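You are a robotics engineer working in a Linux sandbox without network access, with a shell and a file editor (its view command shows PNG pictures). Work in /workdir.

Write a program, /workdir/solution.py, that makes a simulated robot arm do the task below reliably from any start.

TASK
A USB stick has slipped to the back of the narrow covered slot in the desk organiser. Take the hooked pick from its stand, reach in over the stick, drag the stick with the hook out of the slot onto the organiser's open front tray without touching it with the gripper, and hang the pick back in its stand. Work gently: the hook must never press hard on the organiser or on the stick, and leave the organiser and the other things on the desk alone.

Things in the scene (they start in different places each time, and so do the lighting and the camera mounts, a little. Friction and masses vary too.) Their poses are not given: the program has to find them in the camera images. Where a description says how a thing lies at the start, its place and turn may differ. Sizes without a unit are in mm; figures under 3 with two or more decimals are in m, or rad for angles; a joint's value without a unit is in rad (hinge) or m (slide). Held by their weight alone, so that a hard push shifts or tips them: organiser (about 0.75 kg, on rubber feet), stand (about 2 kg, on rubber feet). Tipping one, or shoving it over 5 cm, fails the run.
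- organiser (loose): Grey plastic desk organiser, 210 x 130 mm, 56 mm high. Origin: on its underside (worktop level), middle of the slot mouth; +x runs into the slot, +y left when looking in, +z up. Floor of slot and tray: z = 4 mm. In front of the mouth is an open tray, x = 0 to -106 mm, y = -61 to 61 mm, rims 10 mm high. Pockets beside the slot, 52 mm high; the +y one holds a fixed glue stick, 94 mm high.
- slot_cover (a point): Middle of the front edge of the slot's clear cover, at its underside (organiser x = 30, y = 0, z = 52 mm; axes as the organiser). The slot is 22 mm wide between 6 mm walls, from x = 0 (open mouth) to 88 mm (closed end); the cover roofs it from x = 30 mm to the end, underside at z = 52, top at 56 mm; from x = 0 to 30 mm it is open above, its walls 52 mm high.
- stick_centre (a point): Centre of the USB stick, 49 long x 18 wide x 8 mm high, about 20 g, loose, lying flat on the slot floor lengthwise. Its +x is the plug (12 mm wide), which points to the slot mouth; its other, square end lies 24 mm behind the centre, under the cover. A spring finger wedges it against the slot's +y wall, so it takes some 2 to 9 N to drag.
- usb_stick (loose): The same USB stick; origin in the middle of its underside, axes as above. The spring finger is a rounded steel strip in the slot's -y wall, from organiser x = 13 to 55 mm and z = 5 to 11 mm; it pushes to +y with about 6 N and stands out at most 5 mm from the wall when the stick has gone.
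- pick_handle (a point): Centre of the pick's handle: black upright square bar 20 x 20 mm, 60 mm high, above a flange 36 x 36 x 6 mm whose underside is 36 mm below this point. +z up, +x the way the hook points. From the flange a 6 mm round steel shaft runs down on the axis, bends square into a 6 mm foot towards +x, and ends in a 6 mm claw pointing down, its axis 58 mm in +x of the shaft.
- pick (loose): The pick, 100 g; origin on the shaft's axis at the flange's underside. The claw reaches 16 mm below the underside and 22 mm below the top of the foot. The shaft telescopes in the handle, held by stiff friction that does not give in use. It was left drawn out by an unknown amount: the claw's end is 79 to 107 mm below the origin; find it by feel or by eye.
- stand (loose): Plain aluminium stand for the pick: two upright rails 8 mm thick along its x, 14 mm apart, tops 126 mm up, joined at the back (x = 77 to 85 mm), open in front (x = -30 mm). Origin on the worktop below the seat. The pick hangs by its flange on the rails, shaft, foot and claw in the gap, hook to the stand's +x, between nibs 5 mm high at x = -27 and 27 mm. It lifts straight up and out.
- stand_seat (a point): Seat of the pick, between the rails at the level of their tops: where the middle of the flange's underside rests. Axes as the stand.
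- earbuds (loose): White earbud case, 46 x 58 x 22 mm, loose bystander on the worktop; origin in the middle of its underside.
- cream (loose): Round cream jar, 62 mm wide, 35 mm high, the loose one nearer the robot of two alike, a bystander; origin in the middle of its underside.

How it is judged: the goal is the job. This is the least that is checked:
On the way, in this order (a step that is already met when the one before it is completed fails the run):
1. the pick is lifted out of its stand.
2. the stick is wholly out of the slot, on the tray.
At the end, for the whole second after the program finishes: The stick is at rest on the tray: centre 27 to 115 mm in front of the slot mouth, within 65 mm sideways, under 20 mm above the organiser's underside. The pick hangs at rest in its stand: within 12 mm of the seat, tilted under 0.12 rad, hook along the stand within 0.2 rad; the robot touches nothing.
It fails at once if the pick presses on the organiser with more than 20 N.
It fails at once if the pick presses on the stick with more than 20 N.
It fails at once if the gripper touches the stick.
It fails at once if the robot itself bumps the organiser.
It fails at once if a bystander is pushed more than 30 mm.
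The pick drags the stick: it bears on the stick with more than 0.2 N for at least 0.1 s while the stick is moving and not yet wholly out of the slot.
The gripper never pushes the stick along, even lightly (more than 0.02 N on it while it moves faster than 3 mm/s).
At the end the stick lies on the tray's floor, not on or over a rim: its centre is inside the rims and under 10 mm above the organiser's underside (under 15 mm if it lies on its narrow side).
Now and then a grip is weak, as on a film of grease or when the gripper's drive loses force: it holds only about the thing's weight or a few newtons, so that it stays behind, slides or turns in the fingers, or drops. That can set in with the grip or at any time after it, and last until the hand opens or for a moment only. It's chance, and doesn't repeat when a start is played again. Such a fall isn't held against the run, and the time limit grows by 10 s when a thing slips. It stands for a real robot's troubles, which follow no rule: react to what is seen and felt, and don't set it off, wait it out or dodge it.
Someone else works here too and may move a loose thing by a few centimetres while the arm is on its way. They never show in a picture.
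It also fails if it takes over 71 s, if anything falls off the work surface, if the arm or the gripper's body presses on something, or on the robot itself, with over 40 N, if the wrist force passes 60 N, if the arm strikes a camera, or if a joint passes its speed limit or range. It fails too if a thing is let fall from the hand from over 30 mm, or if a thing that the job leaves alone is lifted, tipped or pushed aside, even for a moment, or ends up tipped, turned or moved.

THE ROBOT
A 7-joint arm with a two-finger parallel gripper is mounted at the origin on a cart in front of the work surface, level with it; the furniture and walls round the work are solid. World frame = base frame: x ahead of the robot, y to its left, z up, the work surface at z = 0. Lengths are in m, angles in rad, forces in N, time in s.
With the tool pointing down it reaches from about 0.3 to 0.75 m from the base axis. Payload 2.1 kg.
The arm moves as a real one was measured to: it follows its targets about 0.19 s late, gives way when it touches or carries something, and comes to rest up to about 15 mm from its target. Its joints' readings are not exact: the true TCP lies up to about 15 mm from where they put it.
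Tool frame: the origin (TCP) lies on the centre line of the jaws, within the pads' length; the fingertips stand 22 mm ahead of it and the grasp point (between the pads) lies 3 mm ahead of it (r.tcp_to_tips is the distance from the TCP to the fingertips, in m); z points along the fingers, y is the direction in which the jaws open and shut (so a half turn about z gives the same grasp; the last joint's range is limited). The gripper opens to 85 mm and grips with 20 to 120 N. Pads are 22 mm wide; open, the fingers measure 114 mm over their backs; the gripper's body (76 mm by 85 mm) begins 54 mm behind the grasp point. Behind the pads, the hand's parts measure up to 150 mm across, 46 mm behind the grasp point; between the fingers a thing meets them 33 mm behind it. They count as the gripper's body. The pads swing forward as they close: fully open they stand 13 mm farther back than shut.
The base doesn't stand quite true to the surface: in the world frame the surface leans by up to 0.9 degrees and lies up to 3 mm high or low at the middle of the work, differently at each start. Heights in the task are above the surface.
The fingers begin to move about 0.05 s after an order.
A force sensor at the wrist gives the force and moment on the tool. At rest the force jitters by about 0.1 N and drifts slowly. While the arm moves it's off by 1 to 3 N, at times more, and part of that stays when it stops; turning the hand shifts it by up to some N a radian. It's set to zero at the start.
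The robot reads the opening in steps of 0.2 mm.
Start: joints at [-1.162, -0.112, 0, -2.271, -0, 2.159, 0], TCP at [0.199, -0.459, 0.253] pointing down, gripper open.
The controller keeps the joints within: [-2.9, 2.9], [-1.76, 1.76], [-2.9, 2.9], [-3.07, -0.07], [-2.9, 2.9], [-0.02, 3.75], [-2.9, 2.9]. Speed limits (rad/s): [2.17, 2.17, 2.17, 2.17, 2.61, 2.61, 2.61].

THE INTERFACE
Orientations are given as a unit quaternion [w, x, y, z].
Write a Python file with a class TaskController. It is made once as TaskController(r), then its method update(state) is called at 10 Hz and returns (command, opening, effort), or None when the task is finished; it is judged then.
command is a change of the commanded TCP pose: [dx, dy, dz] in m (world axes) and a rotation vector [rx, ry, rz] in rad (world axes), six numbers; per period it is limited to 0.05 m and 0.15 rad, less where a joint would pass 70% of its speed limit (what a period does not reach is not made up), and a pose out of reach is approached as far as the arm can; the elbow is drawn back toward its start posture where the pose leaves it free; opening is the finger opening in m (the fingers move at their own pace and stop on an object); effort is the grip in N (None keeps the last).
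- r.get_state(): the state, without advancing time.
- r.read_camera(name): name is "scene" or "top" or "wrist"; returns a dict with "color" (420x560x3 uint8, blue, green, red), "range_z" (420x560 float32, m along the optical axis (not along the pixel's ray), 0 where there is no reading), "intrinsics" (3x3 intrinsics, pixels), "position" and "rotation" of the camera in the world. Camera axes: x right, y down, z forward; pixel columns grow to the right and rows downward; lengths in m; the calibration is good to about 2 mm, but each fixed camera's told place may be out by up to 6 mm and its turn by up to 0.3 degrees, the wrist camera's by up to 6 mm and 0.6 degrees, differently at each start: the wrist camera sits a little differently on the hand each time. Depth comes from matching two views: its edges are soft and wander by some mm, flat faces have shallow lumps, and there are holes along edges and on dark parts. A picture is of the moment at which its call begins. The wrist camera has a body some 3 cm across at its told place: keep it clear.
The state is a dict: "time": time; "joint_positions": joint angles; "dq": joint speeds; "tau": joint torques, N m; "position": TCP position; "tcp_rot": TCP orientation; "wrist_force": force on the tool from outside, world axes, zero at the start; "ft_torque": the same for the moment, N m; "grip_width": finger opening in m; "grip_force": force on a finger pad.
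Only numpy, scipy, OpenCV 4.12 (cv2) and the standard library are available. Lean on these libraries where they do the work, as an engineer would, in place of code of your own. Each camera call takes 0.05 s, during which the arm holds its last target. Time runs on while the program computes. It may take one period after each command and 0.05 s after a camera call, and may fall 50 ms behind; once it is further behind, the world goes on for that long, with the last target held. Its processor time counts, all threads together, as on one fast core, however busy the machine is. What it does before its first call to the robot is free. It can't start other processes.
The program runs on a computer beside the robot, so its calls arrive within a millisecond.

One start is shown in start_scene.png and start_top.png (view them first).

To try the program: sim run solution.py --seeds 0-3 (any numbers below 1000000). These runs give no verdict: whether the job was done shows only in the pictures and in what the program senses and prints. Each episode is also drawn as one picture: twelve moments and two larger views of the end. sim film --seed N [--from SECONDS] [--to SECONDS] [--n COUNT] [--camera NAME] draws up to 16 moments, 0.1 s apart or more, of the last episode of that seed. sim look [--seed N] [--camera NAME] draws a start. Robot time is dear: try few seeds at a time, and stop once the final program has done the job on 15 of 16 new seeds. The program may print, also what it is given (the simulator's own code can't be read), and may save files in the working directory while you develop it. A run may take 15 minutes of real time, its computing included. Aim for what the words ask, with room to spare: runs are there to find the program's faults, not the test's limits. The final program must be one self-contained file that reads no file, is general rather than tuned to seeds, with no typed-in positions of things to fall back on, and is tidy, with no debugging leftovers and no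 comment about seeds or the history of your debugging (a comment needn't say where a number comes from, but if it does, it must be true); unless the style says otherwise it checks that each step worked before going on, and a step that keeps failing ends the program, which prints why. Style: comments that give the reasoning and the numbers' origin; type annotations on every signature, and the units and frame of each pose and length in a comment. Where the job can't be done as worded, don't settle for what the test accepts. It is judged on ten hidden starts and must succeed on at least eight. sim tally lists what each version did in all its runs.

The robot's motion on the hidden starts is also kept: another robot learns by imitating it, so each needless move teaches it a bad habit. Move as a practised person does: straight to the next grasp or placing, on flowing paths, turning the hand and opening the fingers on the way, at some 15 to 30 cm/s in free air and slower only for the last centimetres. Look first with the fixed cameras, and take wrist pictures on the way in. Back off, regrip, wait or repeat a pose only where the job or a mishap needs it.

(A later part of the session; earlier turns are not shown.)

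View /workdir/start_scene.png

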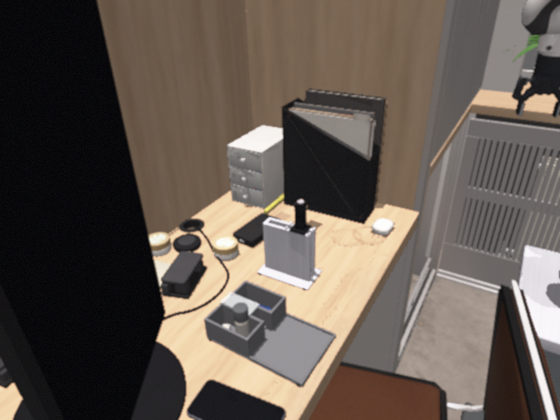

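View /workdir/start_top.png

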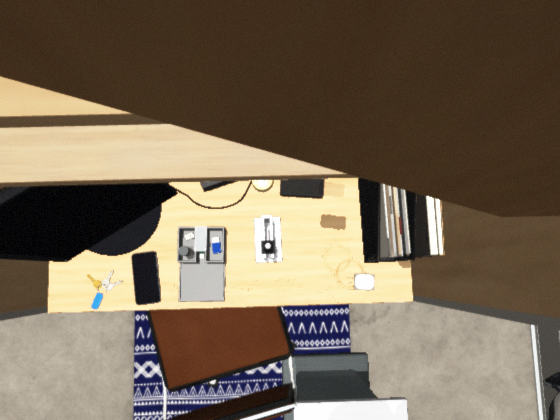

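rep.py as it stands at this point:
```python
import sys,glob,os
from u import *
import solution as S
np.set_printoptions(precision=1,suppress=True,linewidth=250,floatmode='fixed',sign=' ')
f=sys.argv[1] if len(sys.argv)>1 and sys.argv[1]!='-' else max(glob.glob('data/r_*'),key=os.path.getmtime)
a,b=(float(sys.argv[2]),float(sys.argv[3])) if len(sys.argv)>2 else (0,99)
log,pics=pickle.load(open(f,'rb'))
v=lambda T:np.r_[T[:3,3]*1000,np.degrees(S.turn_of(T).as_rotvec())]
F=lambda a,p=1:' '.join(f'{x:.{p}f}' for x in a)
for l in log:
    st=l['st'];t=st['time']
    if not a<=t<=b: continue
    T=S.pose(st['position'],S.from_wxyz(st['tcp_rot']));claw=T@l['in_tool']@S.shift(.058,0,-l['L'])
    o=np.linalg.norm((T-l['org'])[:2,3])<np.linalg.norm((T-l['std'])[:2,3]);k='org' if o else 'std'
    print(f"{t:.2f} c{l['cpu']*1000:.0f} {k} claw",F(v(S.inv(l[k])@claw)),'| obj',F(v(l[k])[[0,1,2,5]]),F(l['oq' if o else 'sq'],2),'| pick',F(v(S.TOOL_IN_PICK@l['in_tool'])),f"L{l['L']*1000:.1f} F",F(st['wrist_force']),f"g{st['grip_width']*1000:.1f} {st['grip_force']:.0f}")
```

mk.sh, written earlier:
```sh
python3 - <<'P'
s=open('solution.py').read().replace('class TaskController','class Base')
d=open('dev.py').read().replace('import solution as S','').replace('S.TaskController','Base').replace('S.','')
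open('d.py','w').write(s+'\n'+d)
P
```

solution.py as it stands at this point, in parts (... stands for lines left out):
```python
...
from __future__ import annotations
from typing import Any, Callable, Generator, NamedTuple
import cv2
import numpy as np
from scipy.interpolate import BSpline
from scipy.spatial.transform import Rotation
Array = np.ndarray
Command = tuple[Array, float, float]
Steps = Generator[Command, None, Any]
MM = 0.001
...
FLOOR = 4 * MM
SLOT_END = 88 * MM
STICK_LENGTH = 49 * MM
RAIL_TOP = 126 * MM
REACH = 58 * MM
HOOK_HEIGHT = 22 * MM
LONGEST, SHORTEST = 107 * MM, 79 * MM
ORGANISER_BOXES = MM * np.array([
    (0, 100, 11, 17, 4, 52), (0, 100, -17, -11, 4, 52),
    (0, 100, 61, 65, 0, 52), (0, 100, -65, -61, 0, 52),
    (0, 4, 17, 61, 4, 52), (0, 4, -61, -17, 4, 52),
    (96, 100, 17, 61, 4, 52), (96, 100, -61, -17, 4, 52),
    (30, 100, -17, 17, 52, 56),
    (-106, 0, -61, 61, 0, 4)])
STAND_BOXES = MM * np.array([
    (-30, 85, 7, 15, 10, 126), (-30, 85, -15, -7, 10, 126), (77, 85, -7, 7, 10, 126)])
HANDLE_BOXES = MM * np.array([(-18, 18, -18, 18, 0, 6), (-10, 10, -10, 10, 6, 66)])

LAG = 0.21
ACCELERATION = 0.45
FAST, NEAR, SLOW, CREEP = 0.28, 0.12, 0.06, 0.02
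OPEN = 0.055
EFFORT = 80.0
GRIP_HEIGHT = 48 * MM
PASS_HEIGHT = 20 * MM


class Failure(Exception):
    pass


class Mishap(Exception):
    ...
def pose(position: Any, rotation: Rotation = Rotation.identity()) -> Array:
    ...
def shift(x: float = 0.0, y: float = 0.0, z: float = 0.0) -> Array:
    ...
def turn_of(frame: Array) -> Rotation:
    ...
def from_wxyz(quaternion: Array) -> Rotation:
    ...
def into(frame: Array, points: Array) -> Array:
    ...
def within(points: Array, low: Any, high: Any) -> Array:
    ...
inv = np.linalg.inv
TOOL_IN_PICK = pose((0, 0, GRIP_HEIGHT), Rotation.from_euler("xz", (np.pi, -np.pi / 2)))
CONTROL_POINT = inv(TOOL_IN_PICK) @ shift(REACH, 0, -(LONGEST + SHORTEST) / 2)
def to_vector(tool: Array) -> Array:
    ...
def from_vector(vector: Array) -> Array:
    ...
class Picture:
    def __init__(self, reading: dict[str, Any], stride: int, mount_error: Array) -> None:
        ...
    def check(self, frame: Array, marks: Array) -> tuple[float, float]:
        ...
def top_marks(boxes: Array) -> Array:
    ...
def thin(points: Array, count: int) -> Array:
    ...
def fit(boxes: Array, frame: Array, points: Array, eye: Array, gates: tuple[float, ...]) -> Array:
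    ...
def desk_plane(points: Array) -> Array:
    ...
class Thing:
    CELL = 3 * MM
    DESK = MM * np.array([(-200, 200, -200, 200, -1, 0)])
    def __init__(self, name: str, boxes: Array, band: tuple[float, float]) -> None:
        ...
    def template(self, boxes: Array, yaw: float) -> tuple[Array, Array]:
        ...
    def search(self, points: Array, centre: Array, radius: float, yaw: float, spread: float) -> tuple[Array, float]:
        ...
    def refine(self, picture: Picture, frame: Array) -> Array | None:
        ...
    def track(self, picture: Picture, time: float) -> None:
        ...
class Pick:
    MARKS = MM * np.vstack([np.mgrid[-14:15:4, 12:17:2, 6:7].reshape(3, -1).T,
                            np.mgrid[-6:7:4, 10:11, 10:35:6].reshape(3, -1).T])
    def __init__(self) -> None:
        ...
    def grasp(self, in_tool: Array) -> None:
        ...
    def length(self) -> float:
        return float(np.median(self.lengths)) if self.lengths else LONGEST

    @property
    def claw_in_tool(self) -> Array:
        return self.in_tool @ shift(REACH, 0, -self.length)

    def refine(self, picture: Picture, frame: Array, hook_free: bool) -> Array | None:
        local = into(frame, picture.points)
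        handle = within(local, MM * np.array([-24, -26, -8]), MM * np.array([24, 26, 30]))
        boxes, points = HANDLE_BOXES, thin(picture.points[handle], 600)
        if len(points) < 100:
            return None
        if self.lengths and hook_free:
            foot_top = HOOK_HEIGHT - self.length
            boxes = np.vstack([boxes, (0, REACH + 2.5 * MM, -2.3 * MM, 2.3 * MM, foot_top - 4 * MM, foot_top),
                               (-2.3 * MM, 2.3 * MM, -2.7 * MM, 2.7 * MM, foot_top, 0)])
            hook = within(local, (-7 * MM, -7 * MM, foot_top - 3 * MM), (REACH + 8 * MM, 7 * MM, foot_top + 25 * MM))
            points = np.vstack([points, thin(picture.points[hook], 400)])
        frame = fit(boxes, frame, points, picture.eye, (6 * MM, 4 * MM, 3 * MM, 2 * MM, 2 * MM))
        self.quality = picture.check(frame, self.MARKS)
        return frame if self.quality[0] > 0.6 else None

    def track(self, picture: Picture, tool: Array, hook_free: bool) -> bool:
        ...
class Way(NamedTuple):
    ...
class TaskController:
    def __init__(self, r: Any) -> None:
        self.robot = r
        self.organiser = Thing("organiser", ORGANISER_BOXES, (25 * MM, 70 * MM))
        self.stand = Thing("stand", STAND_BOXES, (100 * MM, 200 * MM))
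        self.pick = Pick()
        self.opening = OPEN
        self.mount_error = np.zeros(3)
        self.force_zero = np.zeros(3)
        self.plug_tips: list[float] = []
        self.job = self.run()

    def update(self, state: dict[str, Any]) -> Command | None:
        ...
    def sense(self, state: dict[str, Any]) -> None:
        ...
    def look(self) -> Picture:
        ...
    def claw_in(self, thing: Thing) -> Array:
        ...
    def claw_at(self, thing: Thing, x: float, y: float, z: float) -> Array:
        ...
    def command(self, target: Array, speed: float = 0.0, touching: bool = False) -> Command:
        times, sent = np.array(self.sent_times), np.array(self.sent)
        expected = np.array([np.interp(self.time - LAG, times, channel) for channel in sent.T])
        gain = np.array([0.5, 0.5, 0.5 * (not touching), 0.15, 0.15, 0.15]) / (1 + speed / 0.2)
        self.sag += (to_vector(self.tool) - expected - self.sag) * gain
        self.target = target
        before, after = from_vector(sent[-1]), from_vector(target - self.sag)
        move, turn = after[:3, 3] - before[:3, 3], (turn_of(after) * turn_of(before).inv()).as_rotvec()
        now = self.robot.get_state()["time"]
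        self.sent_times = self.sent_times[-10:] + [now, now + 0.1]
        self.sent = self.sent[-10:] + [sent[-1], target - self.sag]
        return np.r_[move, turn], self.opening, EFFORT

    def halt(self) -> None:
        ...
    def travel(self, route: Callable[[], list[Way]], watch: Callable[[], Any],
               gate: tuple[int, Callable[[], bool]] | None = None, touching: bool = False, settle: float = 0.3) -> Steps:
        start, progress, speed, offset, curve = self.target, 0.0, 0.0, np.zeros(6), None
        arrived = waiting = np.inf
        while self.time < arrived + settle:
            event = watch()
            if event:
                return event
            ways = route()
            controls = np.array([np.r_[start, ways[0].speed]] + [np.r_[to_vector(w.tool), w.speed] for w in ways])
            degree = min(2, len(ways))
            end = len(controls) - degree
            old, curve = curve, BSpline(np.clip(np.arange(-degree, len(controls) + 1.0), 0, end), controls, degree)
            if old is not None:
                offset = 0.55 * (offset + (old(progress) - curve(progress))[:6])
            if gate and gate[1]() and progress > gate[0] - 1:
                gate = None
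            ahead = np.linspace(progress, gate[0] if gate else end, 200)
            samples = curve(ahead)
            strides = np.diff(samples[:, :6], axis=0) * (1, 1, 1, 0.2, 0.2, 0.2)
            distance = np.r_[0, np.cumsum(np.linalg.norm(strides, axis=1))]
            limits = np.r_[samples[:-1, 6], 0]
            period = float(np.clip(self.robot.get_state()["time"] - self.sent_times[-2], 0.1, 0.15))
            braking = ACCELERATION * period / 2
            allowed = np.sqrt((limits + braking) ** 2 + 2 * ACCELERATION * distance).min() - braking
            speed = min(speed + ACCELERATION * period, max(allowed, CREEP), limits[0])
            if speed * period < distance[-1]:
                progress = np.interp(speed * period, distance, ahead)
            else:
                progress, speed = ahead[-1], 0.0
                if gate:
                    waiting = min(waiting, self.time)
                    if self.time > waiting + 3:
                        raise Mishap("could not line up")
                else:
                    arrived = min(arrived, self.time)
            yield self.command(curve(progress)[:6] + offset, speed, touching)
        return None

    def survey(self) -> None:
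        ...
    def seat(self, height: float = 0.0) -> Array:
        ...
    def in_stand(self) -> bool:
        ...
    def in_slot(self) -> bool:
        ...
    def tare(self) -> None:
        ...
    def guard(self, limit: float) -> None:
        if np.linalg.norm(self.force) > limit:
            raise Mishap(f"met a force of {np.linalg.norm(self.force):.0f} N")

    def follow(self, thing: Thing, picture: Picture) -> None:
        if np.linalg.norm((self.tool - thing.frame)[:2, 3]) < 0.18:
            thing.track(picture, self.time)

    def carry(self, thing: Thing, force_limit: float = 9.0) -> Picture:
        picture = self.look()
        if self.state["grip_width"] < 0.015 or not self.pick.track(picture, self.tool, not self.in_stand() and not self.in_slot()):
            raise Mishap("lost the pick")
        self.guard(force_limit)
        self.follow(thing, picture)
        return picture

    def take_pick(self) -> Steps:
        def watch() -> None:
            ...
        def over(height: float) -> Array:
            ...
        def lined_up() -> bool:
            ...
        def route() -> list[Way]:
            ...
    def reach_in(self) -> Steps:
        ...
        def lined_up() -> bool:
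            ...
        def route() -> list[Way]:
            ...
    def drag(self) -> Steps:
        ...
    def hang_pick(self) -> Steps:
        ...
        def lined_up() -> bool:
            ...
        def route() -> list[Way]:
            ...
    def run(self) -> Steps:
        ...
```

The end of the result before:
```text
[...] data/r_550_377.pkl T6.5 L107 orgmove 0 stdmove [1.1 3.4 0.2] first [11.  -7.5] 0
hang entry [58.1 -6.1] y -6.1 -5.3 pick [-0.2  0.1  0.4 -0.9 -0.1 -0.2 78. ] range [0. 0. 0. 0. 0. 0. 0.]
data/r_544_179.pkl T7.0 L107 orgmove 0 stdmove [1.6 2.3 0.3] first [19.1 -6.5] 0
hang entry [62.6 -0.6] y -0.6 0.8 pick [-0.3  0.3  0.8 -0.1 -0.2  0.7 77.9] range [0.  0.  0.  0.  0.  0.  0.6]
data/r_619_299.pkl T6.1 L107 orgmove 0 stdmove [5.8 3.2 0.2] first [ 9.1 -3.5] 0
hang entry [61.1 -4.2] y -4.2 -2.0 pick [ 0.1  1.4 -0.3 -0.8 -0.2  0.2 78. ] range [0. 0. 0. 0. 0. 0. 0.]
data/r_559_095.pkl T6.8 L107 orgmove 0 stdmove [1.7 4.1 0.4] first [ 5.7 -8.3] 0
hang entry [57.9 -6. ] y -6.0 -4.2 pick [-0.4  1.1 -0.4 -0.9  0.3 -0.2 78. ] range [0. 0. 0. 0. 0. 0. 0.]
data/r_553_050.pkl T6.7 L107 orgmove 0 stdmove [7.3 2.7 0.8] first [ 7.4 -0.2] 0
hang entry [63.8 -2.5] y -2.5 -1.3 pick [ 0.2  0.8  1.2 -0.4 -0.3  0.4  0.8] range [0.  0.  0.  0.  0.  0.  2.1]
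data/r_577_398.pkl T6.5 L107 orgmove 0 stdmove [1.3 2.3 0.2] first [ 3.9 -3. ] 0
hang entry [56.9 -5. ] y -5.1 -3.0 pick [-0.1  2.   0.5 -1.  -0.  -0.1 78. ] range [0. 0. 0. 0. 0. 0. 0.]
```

```bash
cd /workdir; python3 rep.py data/r_553_050.pkl 4 7 | cut -d'|' -f1,3;  python3 rep.py data/r_544_179.pkl 4.5 6| cut -d'|' -f1,3
```

```text
4.12 c120 std claw 52.3 -1.3 61.1 0.6 2.1 0.6 | pick -0.0 0.0 0.0 0.0 0.0 -0.0 L107.0 F -1.0 0.8 -1.0 g55.0 0
4.27 c83 std claw 55.9 -1.0 46.7 0.6 2.0 0.2 | pick -0.0 0.0 0.0 0.0 0.0 -0.0 L107.0 F -0.6 0.9 -0.6 g55.0 0
4.42 c193 std claw 58.1 -0.1 35.7 0.6 1.7 0.1 | pick -0.0 0.0 0.0 0.0 0.0 -0.0 L107.0 F -0.7 1.3 0.1 g55.0 0
4.57 c22 std claw 58.7 0.4 26.3 0.5 1.5 -0.1 | pick -0.0 0.0 0.0 0.0 0.0 -0.0 L107.0 F -0.6 1.1 0.1 g55.0 0
4.72 c1 std claw 58.9 0.0 21.2 0.3 1.3 -0.0 | pick -0.0 0.0 0.0 0.0 0.0 -0.0 L107.0 F -1.1 1.1 -0.2 g55.0 0
4.82 c1 std claw 60.0 -0.0 20.0 0.1 1.0 0.0 | pick -0.0 0.0 0.0 0.0 0.0 -0.0 L107.0 F -0.6 1.6 0.0 g49.1 0
4.92 c1 std claw 61.5 -0.4 18.9 -0.1 0.8 0.1 | pick -0.0 0.0 0.0 0.0 0.0 -0.0 L107.0 F -1.4 1.3 0.2 g34.2 0
5.02 c17 std claw 63.4 0.0 19.1 -0.6 0.1 0.7 | pick 0.0 0.8 1.2 -0.4 -0.4 0.6 L107.0 F -4.5 -0.2 13.8 g19.5 40
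5.17 c28 std claw 64.6 -0.2 19.6 -0.9 -0.1 0.6 | pick 0.2 0.8 1.2 -0.4 -0.3 0.4 L107.0 F -0.6 0.8 0.5 g19.1 78
5.37 c18 std claw 65.0 0.8 23.3 -0.8 -0.3 0.2 | pick 0.2 0.8 1.2 -0.4 -0.3 0.4 L107.0 F -1.2 1.0 -0.4 g19.9 4
5.52 c18 std claw 65.5 -1.0 23.1 -1.2 -0.4 0.2 | pick 0.2 0.8 1.2 -0.4 -0.3 0.4 L107.0 F -0.6 1.1 -0.3 g19.9 1
5.67 c18 std claw 65.2 -2.5 21.7 -1.4 -0.4 0.1 | pick 0.2 0.8 1.2 -0.4 -0.3 0.4 L107.0 F -0.7 1.0 -0.0 g19.9 3
5.82 c16 std claw 64.4 -2.9 20.5 -1.4 -0.3 -0.1 | pick 0.2 0.8 1.2 -0.4 -0.3 0.4 L107.0 F -0.3 1.3 0.4 g19.9 3
5.97 c17 std claw 64.0 -3.0 19.5 -1.5 -0.2 -0.2 | pick 0.2 0.8 1.2 -0.4 -0.3 0.4 L107.0 F -0.4 0.8 0.5 g19.9 3
6.12 c13 std claw 63.8 -2.5 18.7 -1.4 -0.1 -0.2 | pick 0.2 0.8 1.2 -0.4 -0.3 0.4 L107.0 F -0.4 0.8 0.5 g19.9 3
6.27 c15 std claw 63.6 -2.1 18.4 -1.4 -0.1 -0.1 | pick 0.2 0.8 1.2 -0.4 -0.3 0.4 L107.0 F -0.6 0.9 0.2 g19.9 3
6.42 c13 std claw 63.4 -1.8 18.4 -1.3 -0.1 -0.0 | pick 0.2 0.8 1.2 -0.4 -0.3 0.4 L107.0 F -0.6 0.9 0.2 g19.9 3
6.57 c15 std claw 63.4 -1.6 18.4 -1.3 -0.1 0.1 | pick 0.2 0.8 1.2 -0.4 -0.3 0.4 L107.0 F -0.5 0.8 0.0 g19.9 3
6.72 c0 std claw 63.3 -1.3 18.4 -1.3 -0.0 0.1 | pick 0.2 0.8 1.2 -0.4 -0.3 0.4 L107.0 F -0.5 0.8 -0.1 g19.9 3
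4.50 c58 std claw 54.2 -3.6 50.9 0.0 2.1 -0.3 | pick -0.0 0.0 0.0 0.0 0.0 -0.0 L107.0 F 0.1 1.0 -0.5 g55.0 0
4.65 c65 std claw 57.0 -1.7 39.6 0.1 1.9 -0.3 | pick -0.0 0.0 0.0 0.0 0.0 -0.0 L107.0 F 0.8 0.9 -0.1 g55.0 0
4.80 c87 std claw 58.8 -0.7 30.3 -0.0 1.5 -0.4 | pick -0.0 0.0 0.0 0.0 0.0 -0.0 L107.0 F 0.3 0.6 0.7 g55.0 0
4.95 c1 std claw 59.6 -0.7 23.7 -0.2 1.2 -0.2 | pick -0.0 0.0 0.0 0.0 0.0 -0.0 L107.0 F -0.7 1.3 -0.1 g55.0 0
5.05 c1 std claw 60.6 -0.7 21.4 -0.3 0.9 -0.2 | pick -0.0 0.0 0.0 0.0 0.0 -0.0 L107.0 F 0.0 1.7 -0.4 g49.1 0
5.15 c1 std claw 62.3 -0.6 19.7 -0.5 0.6 -0.1 | pick -0.0 0.0 0.0 0.0 0.0 -0.0 L107.0 F -0.2 1.8 -0.1 g34.2 0
5.25 c87 std claw 63.0 1.2 18.9 -0.5 0.1 0.9 | pick -0.6 0.3 0.8 0.0 -0.3 1.0 L107.0 F -2.7 -2.0 25.4 g19.5 40
5.40 c74 std claw 63.9 1.9 19.5 -0.6 -0.2 0.3 | pick -0.3 0.3 0.8 -0.1 -0.2 0.7 L107.0 F 0.1 0.9 0.9 g19.1 78
5.60 c58 std claw 63.1 3.1 22.8 -0.5 -0.2 -0.1 | pick -0.3 0.3 0.8 -0.1 -0.2 0.7 L107.0 F -0.2 0.9 -0.7 g19.1 78
5.75 c43 std claw 64.1 0.2 21.9 -0.9 -0.4 -0.2 | pick -0.3 0.3 0.8 -0.1 -0.2 0.7 L107.0 F 0.3 1.1 -0.7 g19.1 78
5.90 c64 std claw 63.3 -1.2 19.8 -1.1 -0.3 -0.4 | pick -0.3 0.3 0.8 -0.1 -0.2 0.7 L107.0 F -0.2 0.6 3.0 g19.1 79
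```

```bash
cd /workdir; python3 - <<'E'
s=open('solution.py').read()
s=s.replace("gate: tuple[int, Callable[[], bool]] | None = None","gate: Callable[[], bool] | None = None")
s=s.replace("if gate and gate[1]() and progress > gate[0] - 1:","if gate and progress > end - 2 and gate():").replace("gate[0] if gate else end","end - 1 if gate else end")
s=s.replace("self.opening, EFFORT","self.opening, self.effort").replace("        self.plug_tips: list[float] = []\n","        self.effort = SOFT_GRIP\n        self.holding = self.grip_sound = self.stick_out = False\n        self.weak_since = np.inf\n").replace("EFFORT = 80.0","SOFT_GRIP, FIRM_GRIP = 30.0, 80.0")
s=s.replace('''    def refine(self, picture: Picture, frame: Array, hook_free''','''    def slip(self) -> float:
        change = inv(self.grasped) @ self.in_tool
        return float(np.linalg.norm(change[:3, 3]) + 0.06 * abs(turn_of(change).as_rotvec()[0]))

    def refine(self, picture: Picture, frame: Array, hook_free''')
a=s.index('    def carry(')
s=s[:a]+'''    def carry(self, goal: Thing, force_limit: float = 9.0) -> None:
        picture = self.look()
        hook_free = not self.in_stand() and not self.in_slot()
        if self.state["grip_width"] < 0.015 or not self.pick.track(picture, self.tool, hook_free):
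            self.holding = False
            raise Mishap("lost the pick")
        self.guard(force_limit)
        self.follow(goal, picture)

    def work(self, force_limit: float = 9.0) -> None:
        self.carry(self.organiser, force_limit)
        self.weak_since = min(self.weak_since, self.time) if self.state["grip_force"] < 15 else np.inf
        if self.time - self.weak_since > 0.1 or self.pick.slip() > (12 * MM if self.in_slot() else 5 * MM):
            self.grip_sound = False
            raise Mishap("the grip on the pick is weak")

    def take_pick(self, approach: list[tuple[float, float, float]]) -> Steps:
        def watch() -> None:
            self.guard(12.0)
            if np.linalg.norm((self.tool - self.stand.frame)[:2, 3]) < 0.18:
                self.stand.track(self.look(), self.time)

        def over(height: float) -> Array:
            return self.seat(height) @ TOOL_IN_PICK

        def route() -> list[Way]:
            return ([Way(pose(point, turn_of(over(0))), FAST) for point in approach]
                    + [Way(over(0.125), 0.2), Way(over(0.03), 0.1), Way(over(0), 0.05)])

        self.opening, self.effort = OPEN, SOFT_GRIP
        self.tare()
        if np.linalg.norm(into(self.seat(), self.tool[:3, 3])[:2]) < 12 * MM:
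            yield from self.travel(lambda: [Way(over(0), 0.1)], watch)
        else:
            yield from self.travel(route, watch, lambda: self.time - self.stand.seen_at < 0.4)
        yield from self.close_on(self.seat())

    def close_on(self, pick: Array) -> Steps:
        self.opening = 0.0
        for _ in range(6):
            yield self.command(self.target)
            if self.state["grip_width"] < 0.021:
                break
        self.effort = FIRM_GRIP
        yield self.command(self.target)
        if not 0.015 < self.state["grip_width"] < 0.024:
            raise Mishap("the fingers missed the handle")
        self.pick.grasp(inv(self.tool) @ pick)
        self.holding, self.grip_sound, self.weak_since = True, True, np.inf

    def way_up(self) -> Callable[[], list[Way]]:
        start, in_stand = from_vector(self.target), self.in_stand()
        base = self.stand.frame if in_stand else self.organiser.frame

        def raised(height: float) -> Array:
            claw = into(base, (start @ self.pick.claw_in_tool)[:3, 3])
            return shift(*base[:3, 2] * max(height - claw[2], 0.001)) @ start

        if into(base, (start @ self.pick.claw_in_tool)[:3, 3])[2] > 0.14:
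            return list
        return lambda: [Way(raised(0.11), 0.18), Way(raised(0.17), FAST)]

    def reach_in(self) -> Steps:
        organiser, way_up = self.organiser, self.way_up()
        x, y, z = self.claw_in(organiser)[:3, 3]
        over_tray = -0.1 < x < 0 and abs(y) < 0.05 and z < 0.15

        def lined_up() -> bool:
            _, y, z = self.claw_in(organiser)[:3, 3]
            return self.time - organiser.seen_at < 0.8 and abs(y) < 5 * MM and z < 0.06

        def route() -> list[Way]:
            across = [] if over_tray else way_up() + [Way(self.claw_at(organiser, -0.035, 0, 0.15), FAST)]
            return across + [Way(self.claw_at(organiser, -0.035, 0, PASS_HEIGHT), 0.07),
                             Way(self.claw_at(organiser, 0.005, 0, PASS_HEIGHT), 0.07),
                             Way(self.claw_at(organiser, BEHIND_STICK, MM, PASS_HEIGHT), 0.07)]

        yield from self.travel(route, self.work, lined_up, settle=0.15)

    def lower(self, thing: Thing, x: float, y: float, z: float) -> Steps:
        self.tare()
        touched = yield from self.travel(lambda: [Way(self.claw_at(thing, x, y, z - 5 * MM), CREEP)],
                                         lambda: self.force[2] > 2.0, touching=True)
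        self.halt()
        return self.claw_in(thing)[2, 3] + 1.5 * MM if touched else z

    def drag(self) -> Steps:
        organiser = self.organiser
        floor = yield from self.lower(organiser, BEHIND_STICK, 2 * MM, FLOOR)
        if floor > FLOOR + 4.5 * MM:
            raise Mishap("the claw came down on top of the stick")
        yield from self.travel(lambda: [Way(self.claw_at(organiser, -0.026, 2 * MM, floor), 0.05)],
                               lambda: self.work(15.0), settle=0.2)
        if not self.stick_on_tray(self.look()):
            raise Mishap("the stick did not come out")
        self.stick_out = True

    def stick_on_tray(self, picture: Picture) -> bool:
        local = into(self.organiser.frame, picture.points)
        tray = local[within(local, (-0.1, -0.055, -5 * MM), (-3 * MM, 0.055, 0.02))]
        above = tray[:, 2] - np.median(tray[:, 2])
        stick = tray[(above > 4.5 * MM) & (above < 10 * MM)]
        print("stick", len(stick), np.percentile(stick, (5, 50, 95), axis=0).round(3).tolist() if len(stick) else None)
        return len(stick) > 80 and np.percentile(stick[:, 0], 90) < -12 * MM

    def leave_slot(self) -> Steps:
        organiser = self.organiser
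        x = self.claw_in(organiser)[0, 3]
        yield from self.travel(lambda: [Way(self.claw_at(organiser, x, MM, PASS_HEIGHT), 0.05),
                                        Way(self.claw_at(organiser, x - 0.01, MM, PASS_HEIGHT), 0.07),
                                        Way(self.claw_at(organiser, -0.02, MM, PASS_HEIGHT), 0.07)],
                               lambda: self.carry(organiser, 18.0), settle=0.2)

    def hang_pick(self) -> Steps:
        stand, way_up, in_stand = self.stand, self.way_up(), self.in_stand()

        def lined_up() -> bool:
            x, y, _ = self.claw_in(stand)[:3, 3]
            return self.time - stand.seen_at < 0.4 and abs(y) < 3 * MM and abs(x - REACH) < 8 * MM

        def route() -> list[Way]:
            across = [] if in_stand else way_up() + [Way(self.claw_at(stand, REACH, 0, 0.175), 0.2),
                                                     Way(self.claw_at(stand, REACH, 0, 0.105), 0.1)]
            return across + [Way(self.claw_at(stand, REACH, 0, RAIL_TOP - self.pick.length + 4 * MM), 0.1)]

        if not in_stand or self.claw_in(stand)[2, 3] > RAIL_TOP - self.pick.length + 6 * MM:
            yield from self.travel(route, lambda: self.carry(stand), None if in_stand else lined_up, settle=0.15)
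        seated = RAIL_TOP - self.pick.length
        if (yield from self.lower(stand, REACH, 0, seated)) > seated + 8 * MM:
            raise Mishap("the pick will not go down into its seat")
        yield from self.release()

    def release(self) -> Steps:
        self.opening, self.holding = OPEN, False
        for _ in range(2):
            yield self.command(self.target, touching=True)

    def pick_hangs(self) -> bool:
        picture = self.look()
        self.stand.track(picture, self.time)
        frame = self.pick.refine(picture, self.seat(), False)
        if frame is None:
            return False
        error = inv(self.seat()) @ frame
        print("hangs", to_vector(error @ inv(CONTROL_POINT)).round(4))
        return np.linalg.norm(error[:3, 3]) < 9 * MM and np.linalg.norm(turn_of(error).as_rotvec()[:2]) < 0.09

    def run(self) -> Steps:
        self.target = to_vector(self.tool)
        self.sent_times, self.sent, self.sag = [self.time - 0.1, self.time], [self.target] * 2, np.zeros(6)
        self.survey()
        approach = [(0.27, -0.2, 0.29), (0.36, 0.03, 0.29)]
        for _ in range(6):
            try:
                if not self.holding:
                    yield from self.take_pick(approach)
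                    approach = []
                elif self.in_slot():
                    yield from self.leave_slot()
                if self.grip_sound and not self.stick_out:
                    yield from self.reach_in()
                    yield from self.drag()
                yield from self.hang_pick()
                if self.stick_out:
                    yield from self.travel(lambda: [Way(self.seat(0.06) @ TOOL_IN_PICK, 0.2)], lambda: self.guard(12.0))
                    if self.pick_hangs():
                        return
            except Mishap as mishap:
                print(f"{self.time:.1f} s: {mishap}")
                self.halt()
                if not self.holding:
                    for _ in range(8):
                        self.look()
                        yield self.command(self.target)
                    raise Failure("dropped")
        raise Failure("too many mishaps")
'''
s=s.replace("PASS_HEIGHT = 20 * MM","PASS_HEIGHT = 20 * MM\nBEHIND_STICK = 79 * MM").replace("0.12, 0.06, 0.02","0.12, 0.06, 0.025")
open('solution.py','w').write(s)
E
sh mk.sh; sim run d.py --seeds 3-3 | grep -v -E "printed|drawn"; python3 summ.py 1
```

```text
seed 3: ran (35.68 s, 2.23 s of it while the program computed)
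  peaks (forces smoothed over 0.04 s; joint_speed as a share of its limit): {'wrist_N': 3.31, 'joint_speed': 0.48}
    11.9 s: the grip on the pick is weak
    stick 588 [[-0.063, -0.001, 0.009], [-0.044, 0.015, 0.012], [-0.025, 0.03, 0.013]]
    hangs [ 0.001  -0.0003  0.     -0.0046 -0.0025 -0.0012]
    data/r_565_320.pkl
1 run
data/r_565_320.pkl T32.1 L98 orgmove [2.9 6.6 0.8] stdmove [6.6 3.5 0.6] first [ 6.1 -1.4] [7.3 2. ]
   slot x 80.8 y -3.8 5.1 z 24.4 Fx 4.1 hang entry [59.4 -1.3] y -2.0 1.3 pick [-0.8  0.9 -0.5 -0.3  0.7 -0.2 29.5] range [ 2.2  2.8  1.   2.9  1.   1.4 51.3]
```

```bash
cd /workdir; python3 rep.py - 10.5 21 | cut -d'|' -f1,3; sim run d.py --seeds 4-11 | grep -v -E "printed|drawn"; python3 summ.py 8
```

```text
10.55 c25 org claw 72.0 -1.4 3.9 -3.6 -0.9 -0.5 | pick -0.2 -1.0 0.3 -2.7 -0.1 -1.0 L98.2 F 1.2 0.2 1.7 g19.7 30
10.70 c23 org claw 63.8 -1.3 3.9 -3.3 -0.8 -0.6 | pick -0.2 -1.0 0.3 -2.7 -0.1 -1.0 L98.2 F 1.4 -0.2 0.9 g19.1 81
10.85 c25 org claw 55.4 -2.1 3.9 -2.9 -0.7 -0.7 | pick -0.2 -1.0 0.3 -2.7 -0.1 -1.0 L98.2 F 3.0 0.7 -0.5 g19.1 80
11.00 c26 org claw 48.4 -2.7 3.8 -2.4 -0.9 -0.6 | pick -0.2 -1.0 0.3 -2.7 -0.1 -1.0 L98.2 F 3.5 -0.1 -0.1 g19.1 80
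11.15 c26 org claw 39.5 -3.0 3.8 -2.0 -0.9 -0.8 | pick -0.2 -1.0 0.3 -2.7 -0.1 -1.0 L98.2 F 3.0 -0.1 -0.4 g19.1 80
11.30 c38 org claw 29.6 -3.1 3.9 -1.9 -0.8 -0.7 | pick -0.2 -1.0 0.3 -2.7 -0.1 -1.0 L98.2 F 2.6 -0.1 -0.7 g19.1 80
11.45 c31 org claw 16.6 -3.7 3.9 -1.8 -0.4 -0.6 | pick -0.2 -1.0 0.3 -2.7 -0.1 -1.0 L98.2 F 0.3 -0.2 0.9 g19.1 81
11.60 c27 org claw 4.2 -3.8 3.8 -1.6 -0.0 -0.7 | pick -0.2 -1.0 0.3 -2.7 -0.1 -1.0 L98.2 F 0.9 -0.3 0.8 g19.1 81
11.75 c25 org claw -4.4 -3.3 3.8 -1.4 0.1 -0.7 | pick -0.2 -1.0 0.3 -2.7 -0.1 -1.0 L98.2 F 1.1 -0.2 0.5 g19.1 81
11.90 c38 org claw -13.5 -3.0 3.5 -1.6 0.7 0.7 | pick -1.9 -1.6 0.5 -3.1 0.3 0.1 L98.2 F 1.3 -0.3 1.2 g19.1 81
12.10 c18 org claw -20.4 -2.0 3.7 -1.2 0.8 0.8 | pick -1.5 -1.6 0.5 -3.1 0.3 -0.0 L98.2 F -0.1 -0.6 0.4 g19.1 81
12.25 c19 org claw -19.1 -2.6 5.8 -1.2 0.6 0.7 | pick -1.2 -1.6 0.4 -3.1 0.3 -0.1 L98.2 F -0.0 -0.3 -1.2 g19.1 80
12.40 c17 org claw -16.3 -4.0 15.3 -1.2 0.6 0.5 | pick -0.9 -1.7 0.4 -3.0 0.4 -0.2 L98.2 F 0.4 -0.1 -1.7 g19.1 80
12.55 c19 org claw -13.8 -4.3 38.9 -1.4 0.4 0.3 | pick -0.8 -1.7 0.5 -3.0 0.4 -0.3 L98.2 F 0.5 -0.7 -1.4 g19.1 80
12.70 c19 org claw -12.1 -4.1 70.8 -1.4 0.2 0.2 | pick -0.6 -1.7 0.5 -3.1 0.4 -0.3 L98.2 F 0.8 1.2 -1.5 g19.1 80
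12.85 c22 org claw -11.8 -4.5 103.4 -1.5 0.1 0.0 | pick -0.5 -1.7 0.5 -3.1 0.4 -0.4 L98.2 F -0.2 -0.6 -1.5 g19.1 80
13.00 c19 org claw -11.7 -6.7 133.9 -1.5 0.0 -0.1 | pick -0.5 -1.7 0.5 -3.1 0.3 -0.4 L98.2 F -0.2 1.3 -0.3 g19.1 80
13.15 c19 org claw -6.6 -23.8 155.3 -1.6 -0.2 -0.9 | pick -0.5 -1.7 0.5 -3.1 0.3 -0.5 L98.2 F 0.6 0.6 -0.4 g19.1 80
13.30 c20 org claw 4.4 -57.5 165.1 -1.6 -0.1 -2.1 | pick -0.4 -1.7 0.5 -3.1 0.3 -0.4 L98.2 F -1.6 -1.7 -0.7 g19.1 80
13.45 c18 org claw 16.9 -96.9 167.6 -1.6 0.0 -3.7 | pick -0.4 -1.7 0.5 -3.0 0.3 -0.5 L98.2 F 1.1 -1.0 -0.6 g19.1 80
13.60 c18 org claw 26.0 -134.8 167.2 -1.6 0.1 -5.3 | pick -0.5 -1.7 0.5 -3.1 0.3 -0.6 L98.2 F 0.1 -1.6 -3.6 g19.1 80
13.75 c20 std claw -6.1 135.8 172.2 -0.9 0.1 5.7 | pick -0.3 -1.7 0.5 -3.1 0.3 -0.4 L98.2 F -0.4 -2.0 0.3 g19.1 80
13.90 c25 std claw 6.6 105.3 172.0 -0.8 0.0 4.4 | pick -0.3 -1.7 0.4 -3.1 0.2 -0.4 L98.2 F 0.2 -1.2 -1.7 g19.1 80
14.05 c21 std claw 16.4 76.9 168.7 -0.8 0.2 3.3 | pick -0.2 -1.7 0.4 -3.1 0.4 -0.3 L98.2 F -2.0 0.4 -0.1 g19.1 80
14.20 c35 std claw 25.6 48.5 168.0 -0.5 0.3 2.4 | pick -0.2 -1.8 0.5 -3.1 0.4 -0.4 L98.2 F -0.2 -0.7 -2.1 g19.1 80
14.35 c25 std claw 31.5 24.0 163.9 -0.4 0.6 1.2 | pick -0.2 -1.8 0.5 -3.1 0.4 -0.3 L98.2 F 0.9 -1.1 -1.1 g19.1 80
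14.50 c22 std claw 36.2 7.8 154.8 -0.2 1.1 0.2 | pick -0.3 -1.8 0.5 -3.1 0.4 -0.4 L98.2 F 0.0 -1.1 -1.0 g19.1 80
14.65 c26 std claw 40.9 4.0 144.3 -0.3 1.2 0.0 | pick -0.3 -1.7 0.5 -3.1 0.4 -0.5 L98.2 F 0.4 -1.5 -1.3 g19.1 80
14.80 c23 std claw 44.7 4.7 138.1 -0.2 1.2 0.2 | pick -0.3 -1.7 0.5 -3.1 0.4 -0.4 L98.2 F 0.1 -0.8 -1.7 g19.1 80
14.95 c21 std claw 49.2 4.3 138.2 -0.2 1.1 0.2 | pick -0.3 -1.7 0.5 -3.1 0.4 -0.4 L98.2 F 0.1 -0.1 -1.3 g19.1 80
15.10 c34 std claw 53.6 2.4 140.3 -0.2 0.8 -0.1 | pick -0.4 -1.7 0.5 -3.1 0.4 -0.4 L98.2 F 0.2 -0.6 -0.6 g19.1 80
15.25 c25 std claw 55.7 0.5 141.4 -0.1 0.7 -0.2 | pick -0.5 -1.7 0.5 -3.1 0.5 -0.5 L98.2 F -0.1 -0.5 -0.7 g19.1 80
15.40 c22 std claw 58.2 0.5 138.0 -0.1 0.7 -0.1 | pick -0.5 -1.7 0.5 -3.1 0.5 -0.5 L98.2 F 0.2 0.1 -1.0 g19.1 80
15.55 c23 std claw 61.0 0.9 123.9 -0.1 0.5 -0.0 | pick -0.5 -1.7 0.5 -3.1 0.5 -0.5 L98.2 F 1.1 -0.3 -1.4 g19.1 80
15.70 c19 std claw 61.4 0.5 102.3 -0.2 0.6 0.1 | pick -0.5 -1.7 0.5 -3.1 0.5 -0.5 L98.2 F 1.7 -1.0 -1.7 g19.1 80
15.85 c22 std claw 61.0 -0.4 82.0 -0.2 0.7 0.1 | pick -0.5 -1.7 0.5 -3.1 0.5 -0.5 L98.2 F -0.4 -0.6 -2.8 g19.1 80
16.00 c23 std claw 60.5 -0.9 65.8 -0.2 0.7 0.0 | pick -0.5 -1.7 0.5 -3.1 0.5 -0.5 L98.2 F 0.7 -0.8 -1.8 g19.1 80
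16.15 c22 std claw 60.0 -1.0 52.2 -0.2 0.5 0.0 | pick -0.5 -1.7 0.5 -3.1 0.5 -0.5 L98.2 F -0.1 -0.4 -1.7 g19.1 80
16.30 c2 std claw 59.1 -0.7 40.4 -0.1 0.5 0.0 | pick -0.5 -1.7 0.5 -3.1 0.5 -0.5 L98.2 F -0.0 -0.7 -0.9 g19.1 80
16.40 c2 std claw 58.4 -0.7 35.4 -0.2 0.5 0.1 | pick -0.5 -1.7 0.5 -3.1 0.5 -0.5 L98.2 F -0.4 -0.8 -1.5 g19.1 80
16.50 c3 std claw 58.4 -0.4 33.4 -0.1 0.4 0.1 | pick -0.5 -1.7 0.5 -3.1 0.5 -0.5 L98.2 F -0.1 -0.5 -1.3 g19.1 80
16.60 c3 std claw 58.6 -0.1 32.4 -0.1 0.3 0.1 | pick -0.5 -1.7 0.5 -3.1 0.5 -0.5 L98.2 F -0.1 -0.2 -1.2 g19.1 80
16.70 c2 std claw 58.7 0.1 31.1 -0.0 0.2 0.1 | pick -0.5 -1.7 0.5 -3.1 0.5 -0.5 L98.2 F 0.0 -0.9 -0.7 g19.1 80
16.80 c2 std claw 58.4 0.2 29.3 0.0 0.2 0.1 | pick -0.5 -1.7 0.5 -3.1 0.5 -0.5 L98.2 F 0.3 -0.3 -1.6 g19.1 80
16.90 c2 std claw 58.1 0.3 27.7 0.0 0.2 0.0 | pick -0.5 -1.7 0.5 -3.1 0.5 -0.5 L98.2 F -0.1 -0.1 -1.3 g19.1 80
17.00 c1 std claw 58.5 0.5 27.7 0.1 0.1 0.0 | pick -0.5 -1.7 0.5 -3.1 0.5 -0.5 L98.2 F 0.1 -0.3 -0.4 g19.1 81
17.10 c1 std claw 58.7 0.6 27.7 0.1 0.1 0.0 | pick -0.5 -1.7 0.5 -3.1 0.5 -0.5 L98.2 F 0.3 -0.2 0.2 g25.0 0
17.20 c19 std claw 59.0 0.0 27.8 0.1 0.1 0.0 | pick -0.5 -1.7 0.5 -3.1 0.5 -0.5 L98.2 F 0.3 -0.2 0.1 g39.9 0
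17.35 c21 std claw 58.9 0.0 27.8 0.2 0.2 -0.1 | pick -0.5 -1.7 0.5 -3.1 0.5 -0.5 L98.2 F 0.3 -0.5 0.1 g55.0 0
17.50 c26 std claw 58.9 -0.7 27.8 -0.3 0.1 0.2 | pick -0.5 -1.7 0.5 -3.1 0.5 -0.5 L98.2 F 0.1 -0.6 -0.3 g55.0 0
17.65 c20 std claw 59.1 -1.6 27.8 -1.1 -0.0 0.2 | pick -0.5 -1.7 0.5 -3.1 0.5 -0.5 L98.2 F 0.3 -0.5 -0.2 g55.0 0
17.80 c1 std claw 59.3 -2.1 28.0 -1.4 -0.1 0.2 | pick -0.5 -1.7 0.5 -3.1 0.5 -0.5 L98.2 F 0.3 -0.2 0.1 g55.0 0
17.90 c1 std claw 59.5 -2.9 28.0 -1.5 -0.1 0.1 | pick -0.5 -1.7 0.5 -3.1 0.5 -0.5 L98.2 F -0.0 -0.4 -0.5 g49.1 0
18.00 c1 std claw 59.6 -4.0 28.0 -1.7 -0.1 0.1 | pick -0.5 -1.7 0.5 -3.1 0.5 -0.5 L98.2 F 0.5 -0.4 -0.2 g34.2 0
18.10 c2 std claw 59.8 -5.1 28.0 -1.9 -0.2 -0.0 | pick -0.5 -1.7 0.5 -3.1 0.5 -0.5 L98.2 F -3.5 -0.1 10.7 g19.7 32
18.20 c18 std claw 59.4 -1.3 28.3 -0.2 -0.1 -0.3 | pick -1.1 -0.2 0.4 -1.3 0.7 -0.7 L98.2 F 0.6 -0.9 -1.3 g19.1 78
18.35 c18 std claw 59.7 -1.7 28.4 -0.3 -0.2 -0.4 | pick -1.1 -0.2 0.4 -1.2 0.6 -0.7 L98.2 F 0.5 -0.5 -1.1 g19.1 78
18.50 c27 std claw 59.0 -2.0 29.6 -0.5 -0.1 -0.4 | pick -1.1 -0.2 0.4 -1.2 0.6 -0.7 L98.2 F 0.9 -0.5 -1.8 g19.1 78
18.65 c15 std claw 58.6 -1.9 40.7 -0.6 0.2 -0.4 | pick -1.1 -0.2 0.4 -1.2 0.6 -0.7 L98.2 F 0.0 0.1 -2.0 g19.1 78
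18.80 c19 std claw 59.2 -1.4 65.5 -0.7 0.2 -0.4 | pick -1.1 -0.2 0.4 -1.2 0.6 -0.7 L98.2 F 0.3 -0.3 -1.8 g19.1 78
18.95 c18 std claw 59.4 -1.0 97.6 -0.6 0.1 -0.4 | pick -1.0 -0.2 0.4 -1.3 0.5 -0.7 L98.2 F 1.1 0.3 -0.2 g19.1 78
19.10 c19 std claw 57.8 -0.1 129.8 -0.5 0.2 -0.1 | pick -1.0 -0.2 0.4 -1.2 0.7 -0.5 L98.2 F 0.1 -1.5 -0.7 g19.1 78
19.25 c19 std claw 50.1 13.9 153.0 -0.2 0.1 0.6 | pick -1.0 -0.2 0.3 -1.1 0.7 -0.3 L98.2 F 0.5 -2.7 0.5 g19.1 78
19.40 c16 std claw 35.4 46.1 163.4 0.1 0.3 2.0 | pick -0.9 -0.2 0.3 -1.1 0.8 -0.2 L98.2 F 1.3 -2.2 -0.7 g19.1 78
19.55 c18 std claw 15.0 84.9 163.9 0.1 0.5 3.5 | pick -0.8 -0.2 0.3 -1.1 0.8 -0.2 L98.2 F 2.7 0.6 -1.2 g19.1 78
19.70 c24 std claw -9.3 120.4 161.2 0.1 1.0 5.0 | pick -0.9 -0.2 0.3 -1.1 0.8 -0.2 L98.2 F 1.6 0.3 -1.2 g19.1 78
19.85 c26 org claw 8.7 -146.7 154.2 -0.6 1.6 -5.3 | pick -0.9 -0.2 0.3 -1.1 0.8 -0.1 L98.2 F 1.2 -0.8 -1.8 g19.1 78
20.00 c26 org claw -7.7 -106.4 151.8 -0.7 1.8 -3.3 | pick -0.9 -0.2 0.3 -1.1 0.8 -0.1 L98.2 F -0.6 0.5 -0.6 g19.1 78
20.15 c27 org claw -22.0 -72.5 146.6 -0.7 1.5 -2.2 | pick -0.8 -0.2 0.3 -1.1 0.8 -0.1 L98.2 F -1.2 -0.8 -1.7 g19.1 78
20.30 c26 org claw -33.5 -42.0 136.3 -0.5 1.1 -1.0 | pick -0.8 -0.2 0.3 -1.1 0.8 -0.0 L98.2 F -1.2 1.7 -1.9 g19.1 78
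20.45 c31 org claw -40.1 -21.0 114.7 -0.4 0.7 0.0 | pick -0.8 -0.2 0.3 -1.1 0.8 0.2 L98.2 F -1.0 0.2 -0.4 g19.1 78
20.60 c27 org claw -41.2 -13.9 84.5 -0.6 0.7 0.1 | pick -0.8 -0.3 0.3 -1.2 0.8 0.3 L98.2 F -0.4 0.3 -1.0 g19.1 78
20.75 c27 org claw -38.0 -13.7 56.5 -0.5 0.8 -0.1 | pick -0.8 -0.3 0.3 -1.1 0.8 0.2 L98.2 F -0.7 -1.5 -1.8 g19.1 78
20.90 c28 org claw -33.1 -12.8 36.8 -0.5 0.8 -0.2 | pick -0.8 -0.3 0.3 -1.1 0.8 0.2 L98.2 F 0.1 -0.0 -0.7 g19.1 78
seed 4: ran (20.1 s, 1.5 s of it while the program computed)
  peaks (forces smoothed over 0.04 s; joint_speed as a share of its limit): {'wrist_N': 4.61, 'joint_speed': 0.48}
    stick 452 [[-0.071, -0.004, 0.009], [-0.049, 0.002, 0.012], [-0.026, 0.008, 0.013]]
    hangs [ 0.0011 -0.0001  0.0002 -0.0121 -0.0035 -0.0026]
    data/r_544_179.pkl
seed 5: ran (20.47 s, 0.62 s of it while the program computed)
  peaks (forces smoothed over 0.04 s; joint_speed as a share of its limit): {'wrist_N': 4.45, 'joint_speed': 0.46}
    stick 232 [[-0.061, -0.024, 0.009], [-0.036, -0.012, 0.012], [-0.024, 0.001, 0.014]]
    hangs [ 0.0004 -0.0001 -0.     -0.0002  0.0005 -0.0042]
    data/r_550_377.pkl
seed 6: ran (20.23 s, 1.13 s of it while the program computed)
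  peaks (forces smoothed over 0.04 s; joint_speed as a share of its limit): {'wrist_N': 3.8, 'joint_speed': 0.38}
    stick 328 [[-0.075, -0.01, 0.009], [-0.049, 0.003, 0.012], [-0.029, 0.008, 0.014]]
    hangs [ 0.0017 -0.0004  0.0002 -0.0031 -0.0015 -0.02  ]
    data/r_556_116.pkl
seed 7: ran (20.09 s, 0.79 s of it while the program computed)
  peaks (forces smoothed over 0.04 s; joint_speed as a share of its limit): {'wrist_N': 3.77, 'joint_speed': 0.44}
    stick 237 [[-0.066, -0.021, 0.01], [-0.039, -0.011, 0.012], [-0.026, 0.002, 0.014]]
    hangs [ 0.0011 -0.0012  0.0004 -0.0137 -0.0058  0.0261]
    data/r_619_299.pkl
seed 8: ran (19.49 s, 0.54 s of it while the program computed)
  peaks (forces smoothed over 0.04 s; joint_speed as a share of its limit): {'wrist_N': 4.26, 'joint_speed': 0.39}
    stick 421 [[-0.075, -0.005, 0.01], [-0.054, 0.006, 0.012], [-0.031, 0.012, 0.013]]
    hangs [ 0.0027 -0.      0.0003 -0.0002  0.0086 -0.0002]
    data/r_553_050.pkl
seed 9: ran (19.76 s, 0.56 s of it while the program computed)
  peaks (forces smoothed over 0.04 s; joint_speed as a share of its limit): {'wrist_N': 4.0, 'joint_speed': 0.41}
    stick 232 [[-0.063, -0.021, 0.01], [-0.039, -0.012, 0.012], [-0.026, 0.001, 0.014]]
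    hangs [ 0.0004 -0.0007  0.0002 -0.0096 -0.0032 -0.006 ]
    data/r_577_398.pkl
seed 10: ran (19.04 s, 0.84 s of it while the program computed)
  peaks (forces smoothed over 0.04 s; joint_speed as a share of its limit): {'wrist_N': 3.64, 'joint_speed': 0.35}
    stick 296 [[-0.069, -0.01, 0.009], [-0.044, 0.002, 0.012], [-0.027, 0.007, 0.013]]
    hangs [ 0.0008 -0.0009  0.0001 -0.0135 -0.0094  0.0018]
    data/r_559_095.pkl
seed 11: ran (19.12 s, 0.68 s of it while the program computed)
  peaks (forces smoothed over 0.04 s; joint_speed as a share of its limit): {'wrist_N': 5.49, 'joint_speed': 0.37}
    stick 320 [[-0.073, -0.018, 0.01], [-0.049, -0.012, 0.012], [-0.029, 0.003, 0.014]]
    hangs [ 0.0013 -0.0005  0.0002 -0.0076 -0.008   0.0034]
    data/r_553_155.pkl
8 run
data/r_544_179.pkl T17.8 L84 orgmove [3.4 3.3 1.1] stdmove [1.9 2.6 0.5] first [19.3 -6.3] [18.8 -1.8]
   slot x 79.0 y -2.4 6.0 z 24.9 Fx 4.7 hang entry [56.  -1.6] y -3.2 0.1 pick [-0.2  0.2  0.9 -0.6 -0.2  0.4 77.9] range [1.9 0.8 0.3 1.3 0.3 0.5 0.6]
data/r_556_116.pkl T18.2 L103 orgmove [3.3 3.4 0.8] stdmove [2.  3.2 0.4] first [10.6 -0.6] [10.3  4.7]
   slot x 79.6 y -1.5 4.1 z 24.7 Fx 4.0 hang entry [56.5 -3.1] y -3.7 -0.5 pick [-0.3 -0.1  1.9 -0.2  0.3  0.6 78. ] range [ 0.6  0.6  0.3  1.   0.5  0.6 48.3]
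data/r_550_377.pkl T18.6 L98 orgmove [4.7 4.5 0.9] stdmove [2.5 3.6 0.5] first [11.  -7.4] [13.   0.2]
   slot x 81.1 y -0.3 6.9 z 25.1 Fx 5.8 hang entry [60.7  1.4] y -0.7 1.4 pick [ 0.1  0.2  0.3 -0.9  0.1  0.2 78. ] range [0.7 0.3 0.3 1.  0.5 1.1 0.6]
data/r_619_299.pkl T18.2 L97 orgmove [3.5 7.3 0.8] stdmove [8.  3.6 0.8] first [ 8.5 -3.8] [ 8.2 -7. ]
   slot x 81.3 y -0.7 7.1 z 24.2 Fx 5.1 hang entry [61.2 -0.6] y -2.2 0.0 pick [ 0.1  1.4 -0.4 -0.8  0.  -0.7 78. ] range [0.5 0.2 0.2 0.6 0.3 0.6 0.8]
data/r_559_095.pkl T17.1 L83 orgmove [3.  3.4 0.8] stdmove [2.1 4.1 0.4] first [ 5.8 -8.3] [ 8.7 -3.7]
   slot x 79.4 y -2.8 4.0 z 25.3 Fx 5.0 hang entry [58.8  2.7] y -0.1 2.7 pick [-0.5  1.1 -0.4 -0.7  0.8  0.  78. ] range [0.5 0.3 0.1 0.7 0.3 0.7 0.6]
data/r_553_155.pkl T17.4 L102 orgmove [4.7 3.3 0.6] stdmove [3.5 3.6 0.3] first [26.7 -1.6] [24.2  2.8]
   slot x 79.1 y -2.5 5.5 z 25.4 Fx 5.3 hang entry [56.3 -2.5] y -3.6 -0.3 pick [-0.1 -2.3  1.4 -0.1 -0.4 -0.4 78. ] range [0.7 0.4 0.2 0.8 0.2 0.7 0.7]
data/r_553_050.pkl T17.7 L96 orgmove [3.5 4.4 0.5] stdmove [8.  3.9 0.8] first [ 7.2 -0.5] [12.7 -2.7]
   slot x 80.2 y 0.0 2.3 z 25.0 Fx 4.7 hang entry [54.7 -3.7] y -3.7 -0.0 pick [-0.1  0.7  1.3 -0.7 -0.1  0.1 78. ] range [0.3 0.4 0.2 1.2 0.3 0.8 0.6]
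data/r_577_398.pkl T17.9 L87 orgmove [4.3 4.  0.5] stdmove [2.4 2.5 0.5] first [ 3.9 -3.1] [ 7.6 -3.8]
   slot x 80.5 y -1.1 7.6 z 25.4 Fx 4.5 hang entry [60.2 -0. ] y -1.2 0.1 pick [-0.3  1.9  0.4 -1.1 -0.1  0.1 78. ] range [0.4 0.2 0.2 0.7 0.6 0.2 1. ]
```

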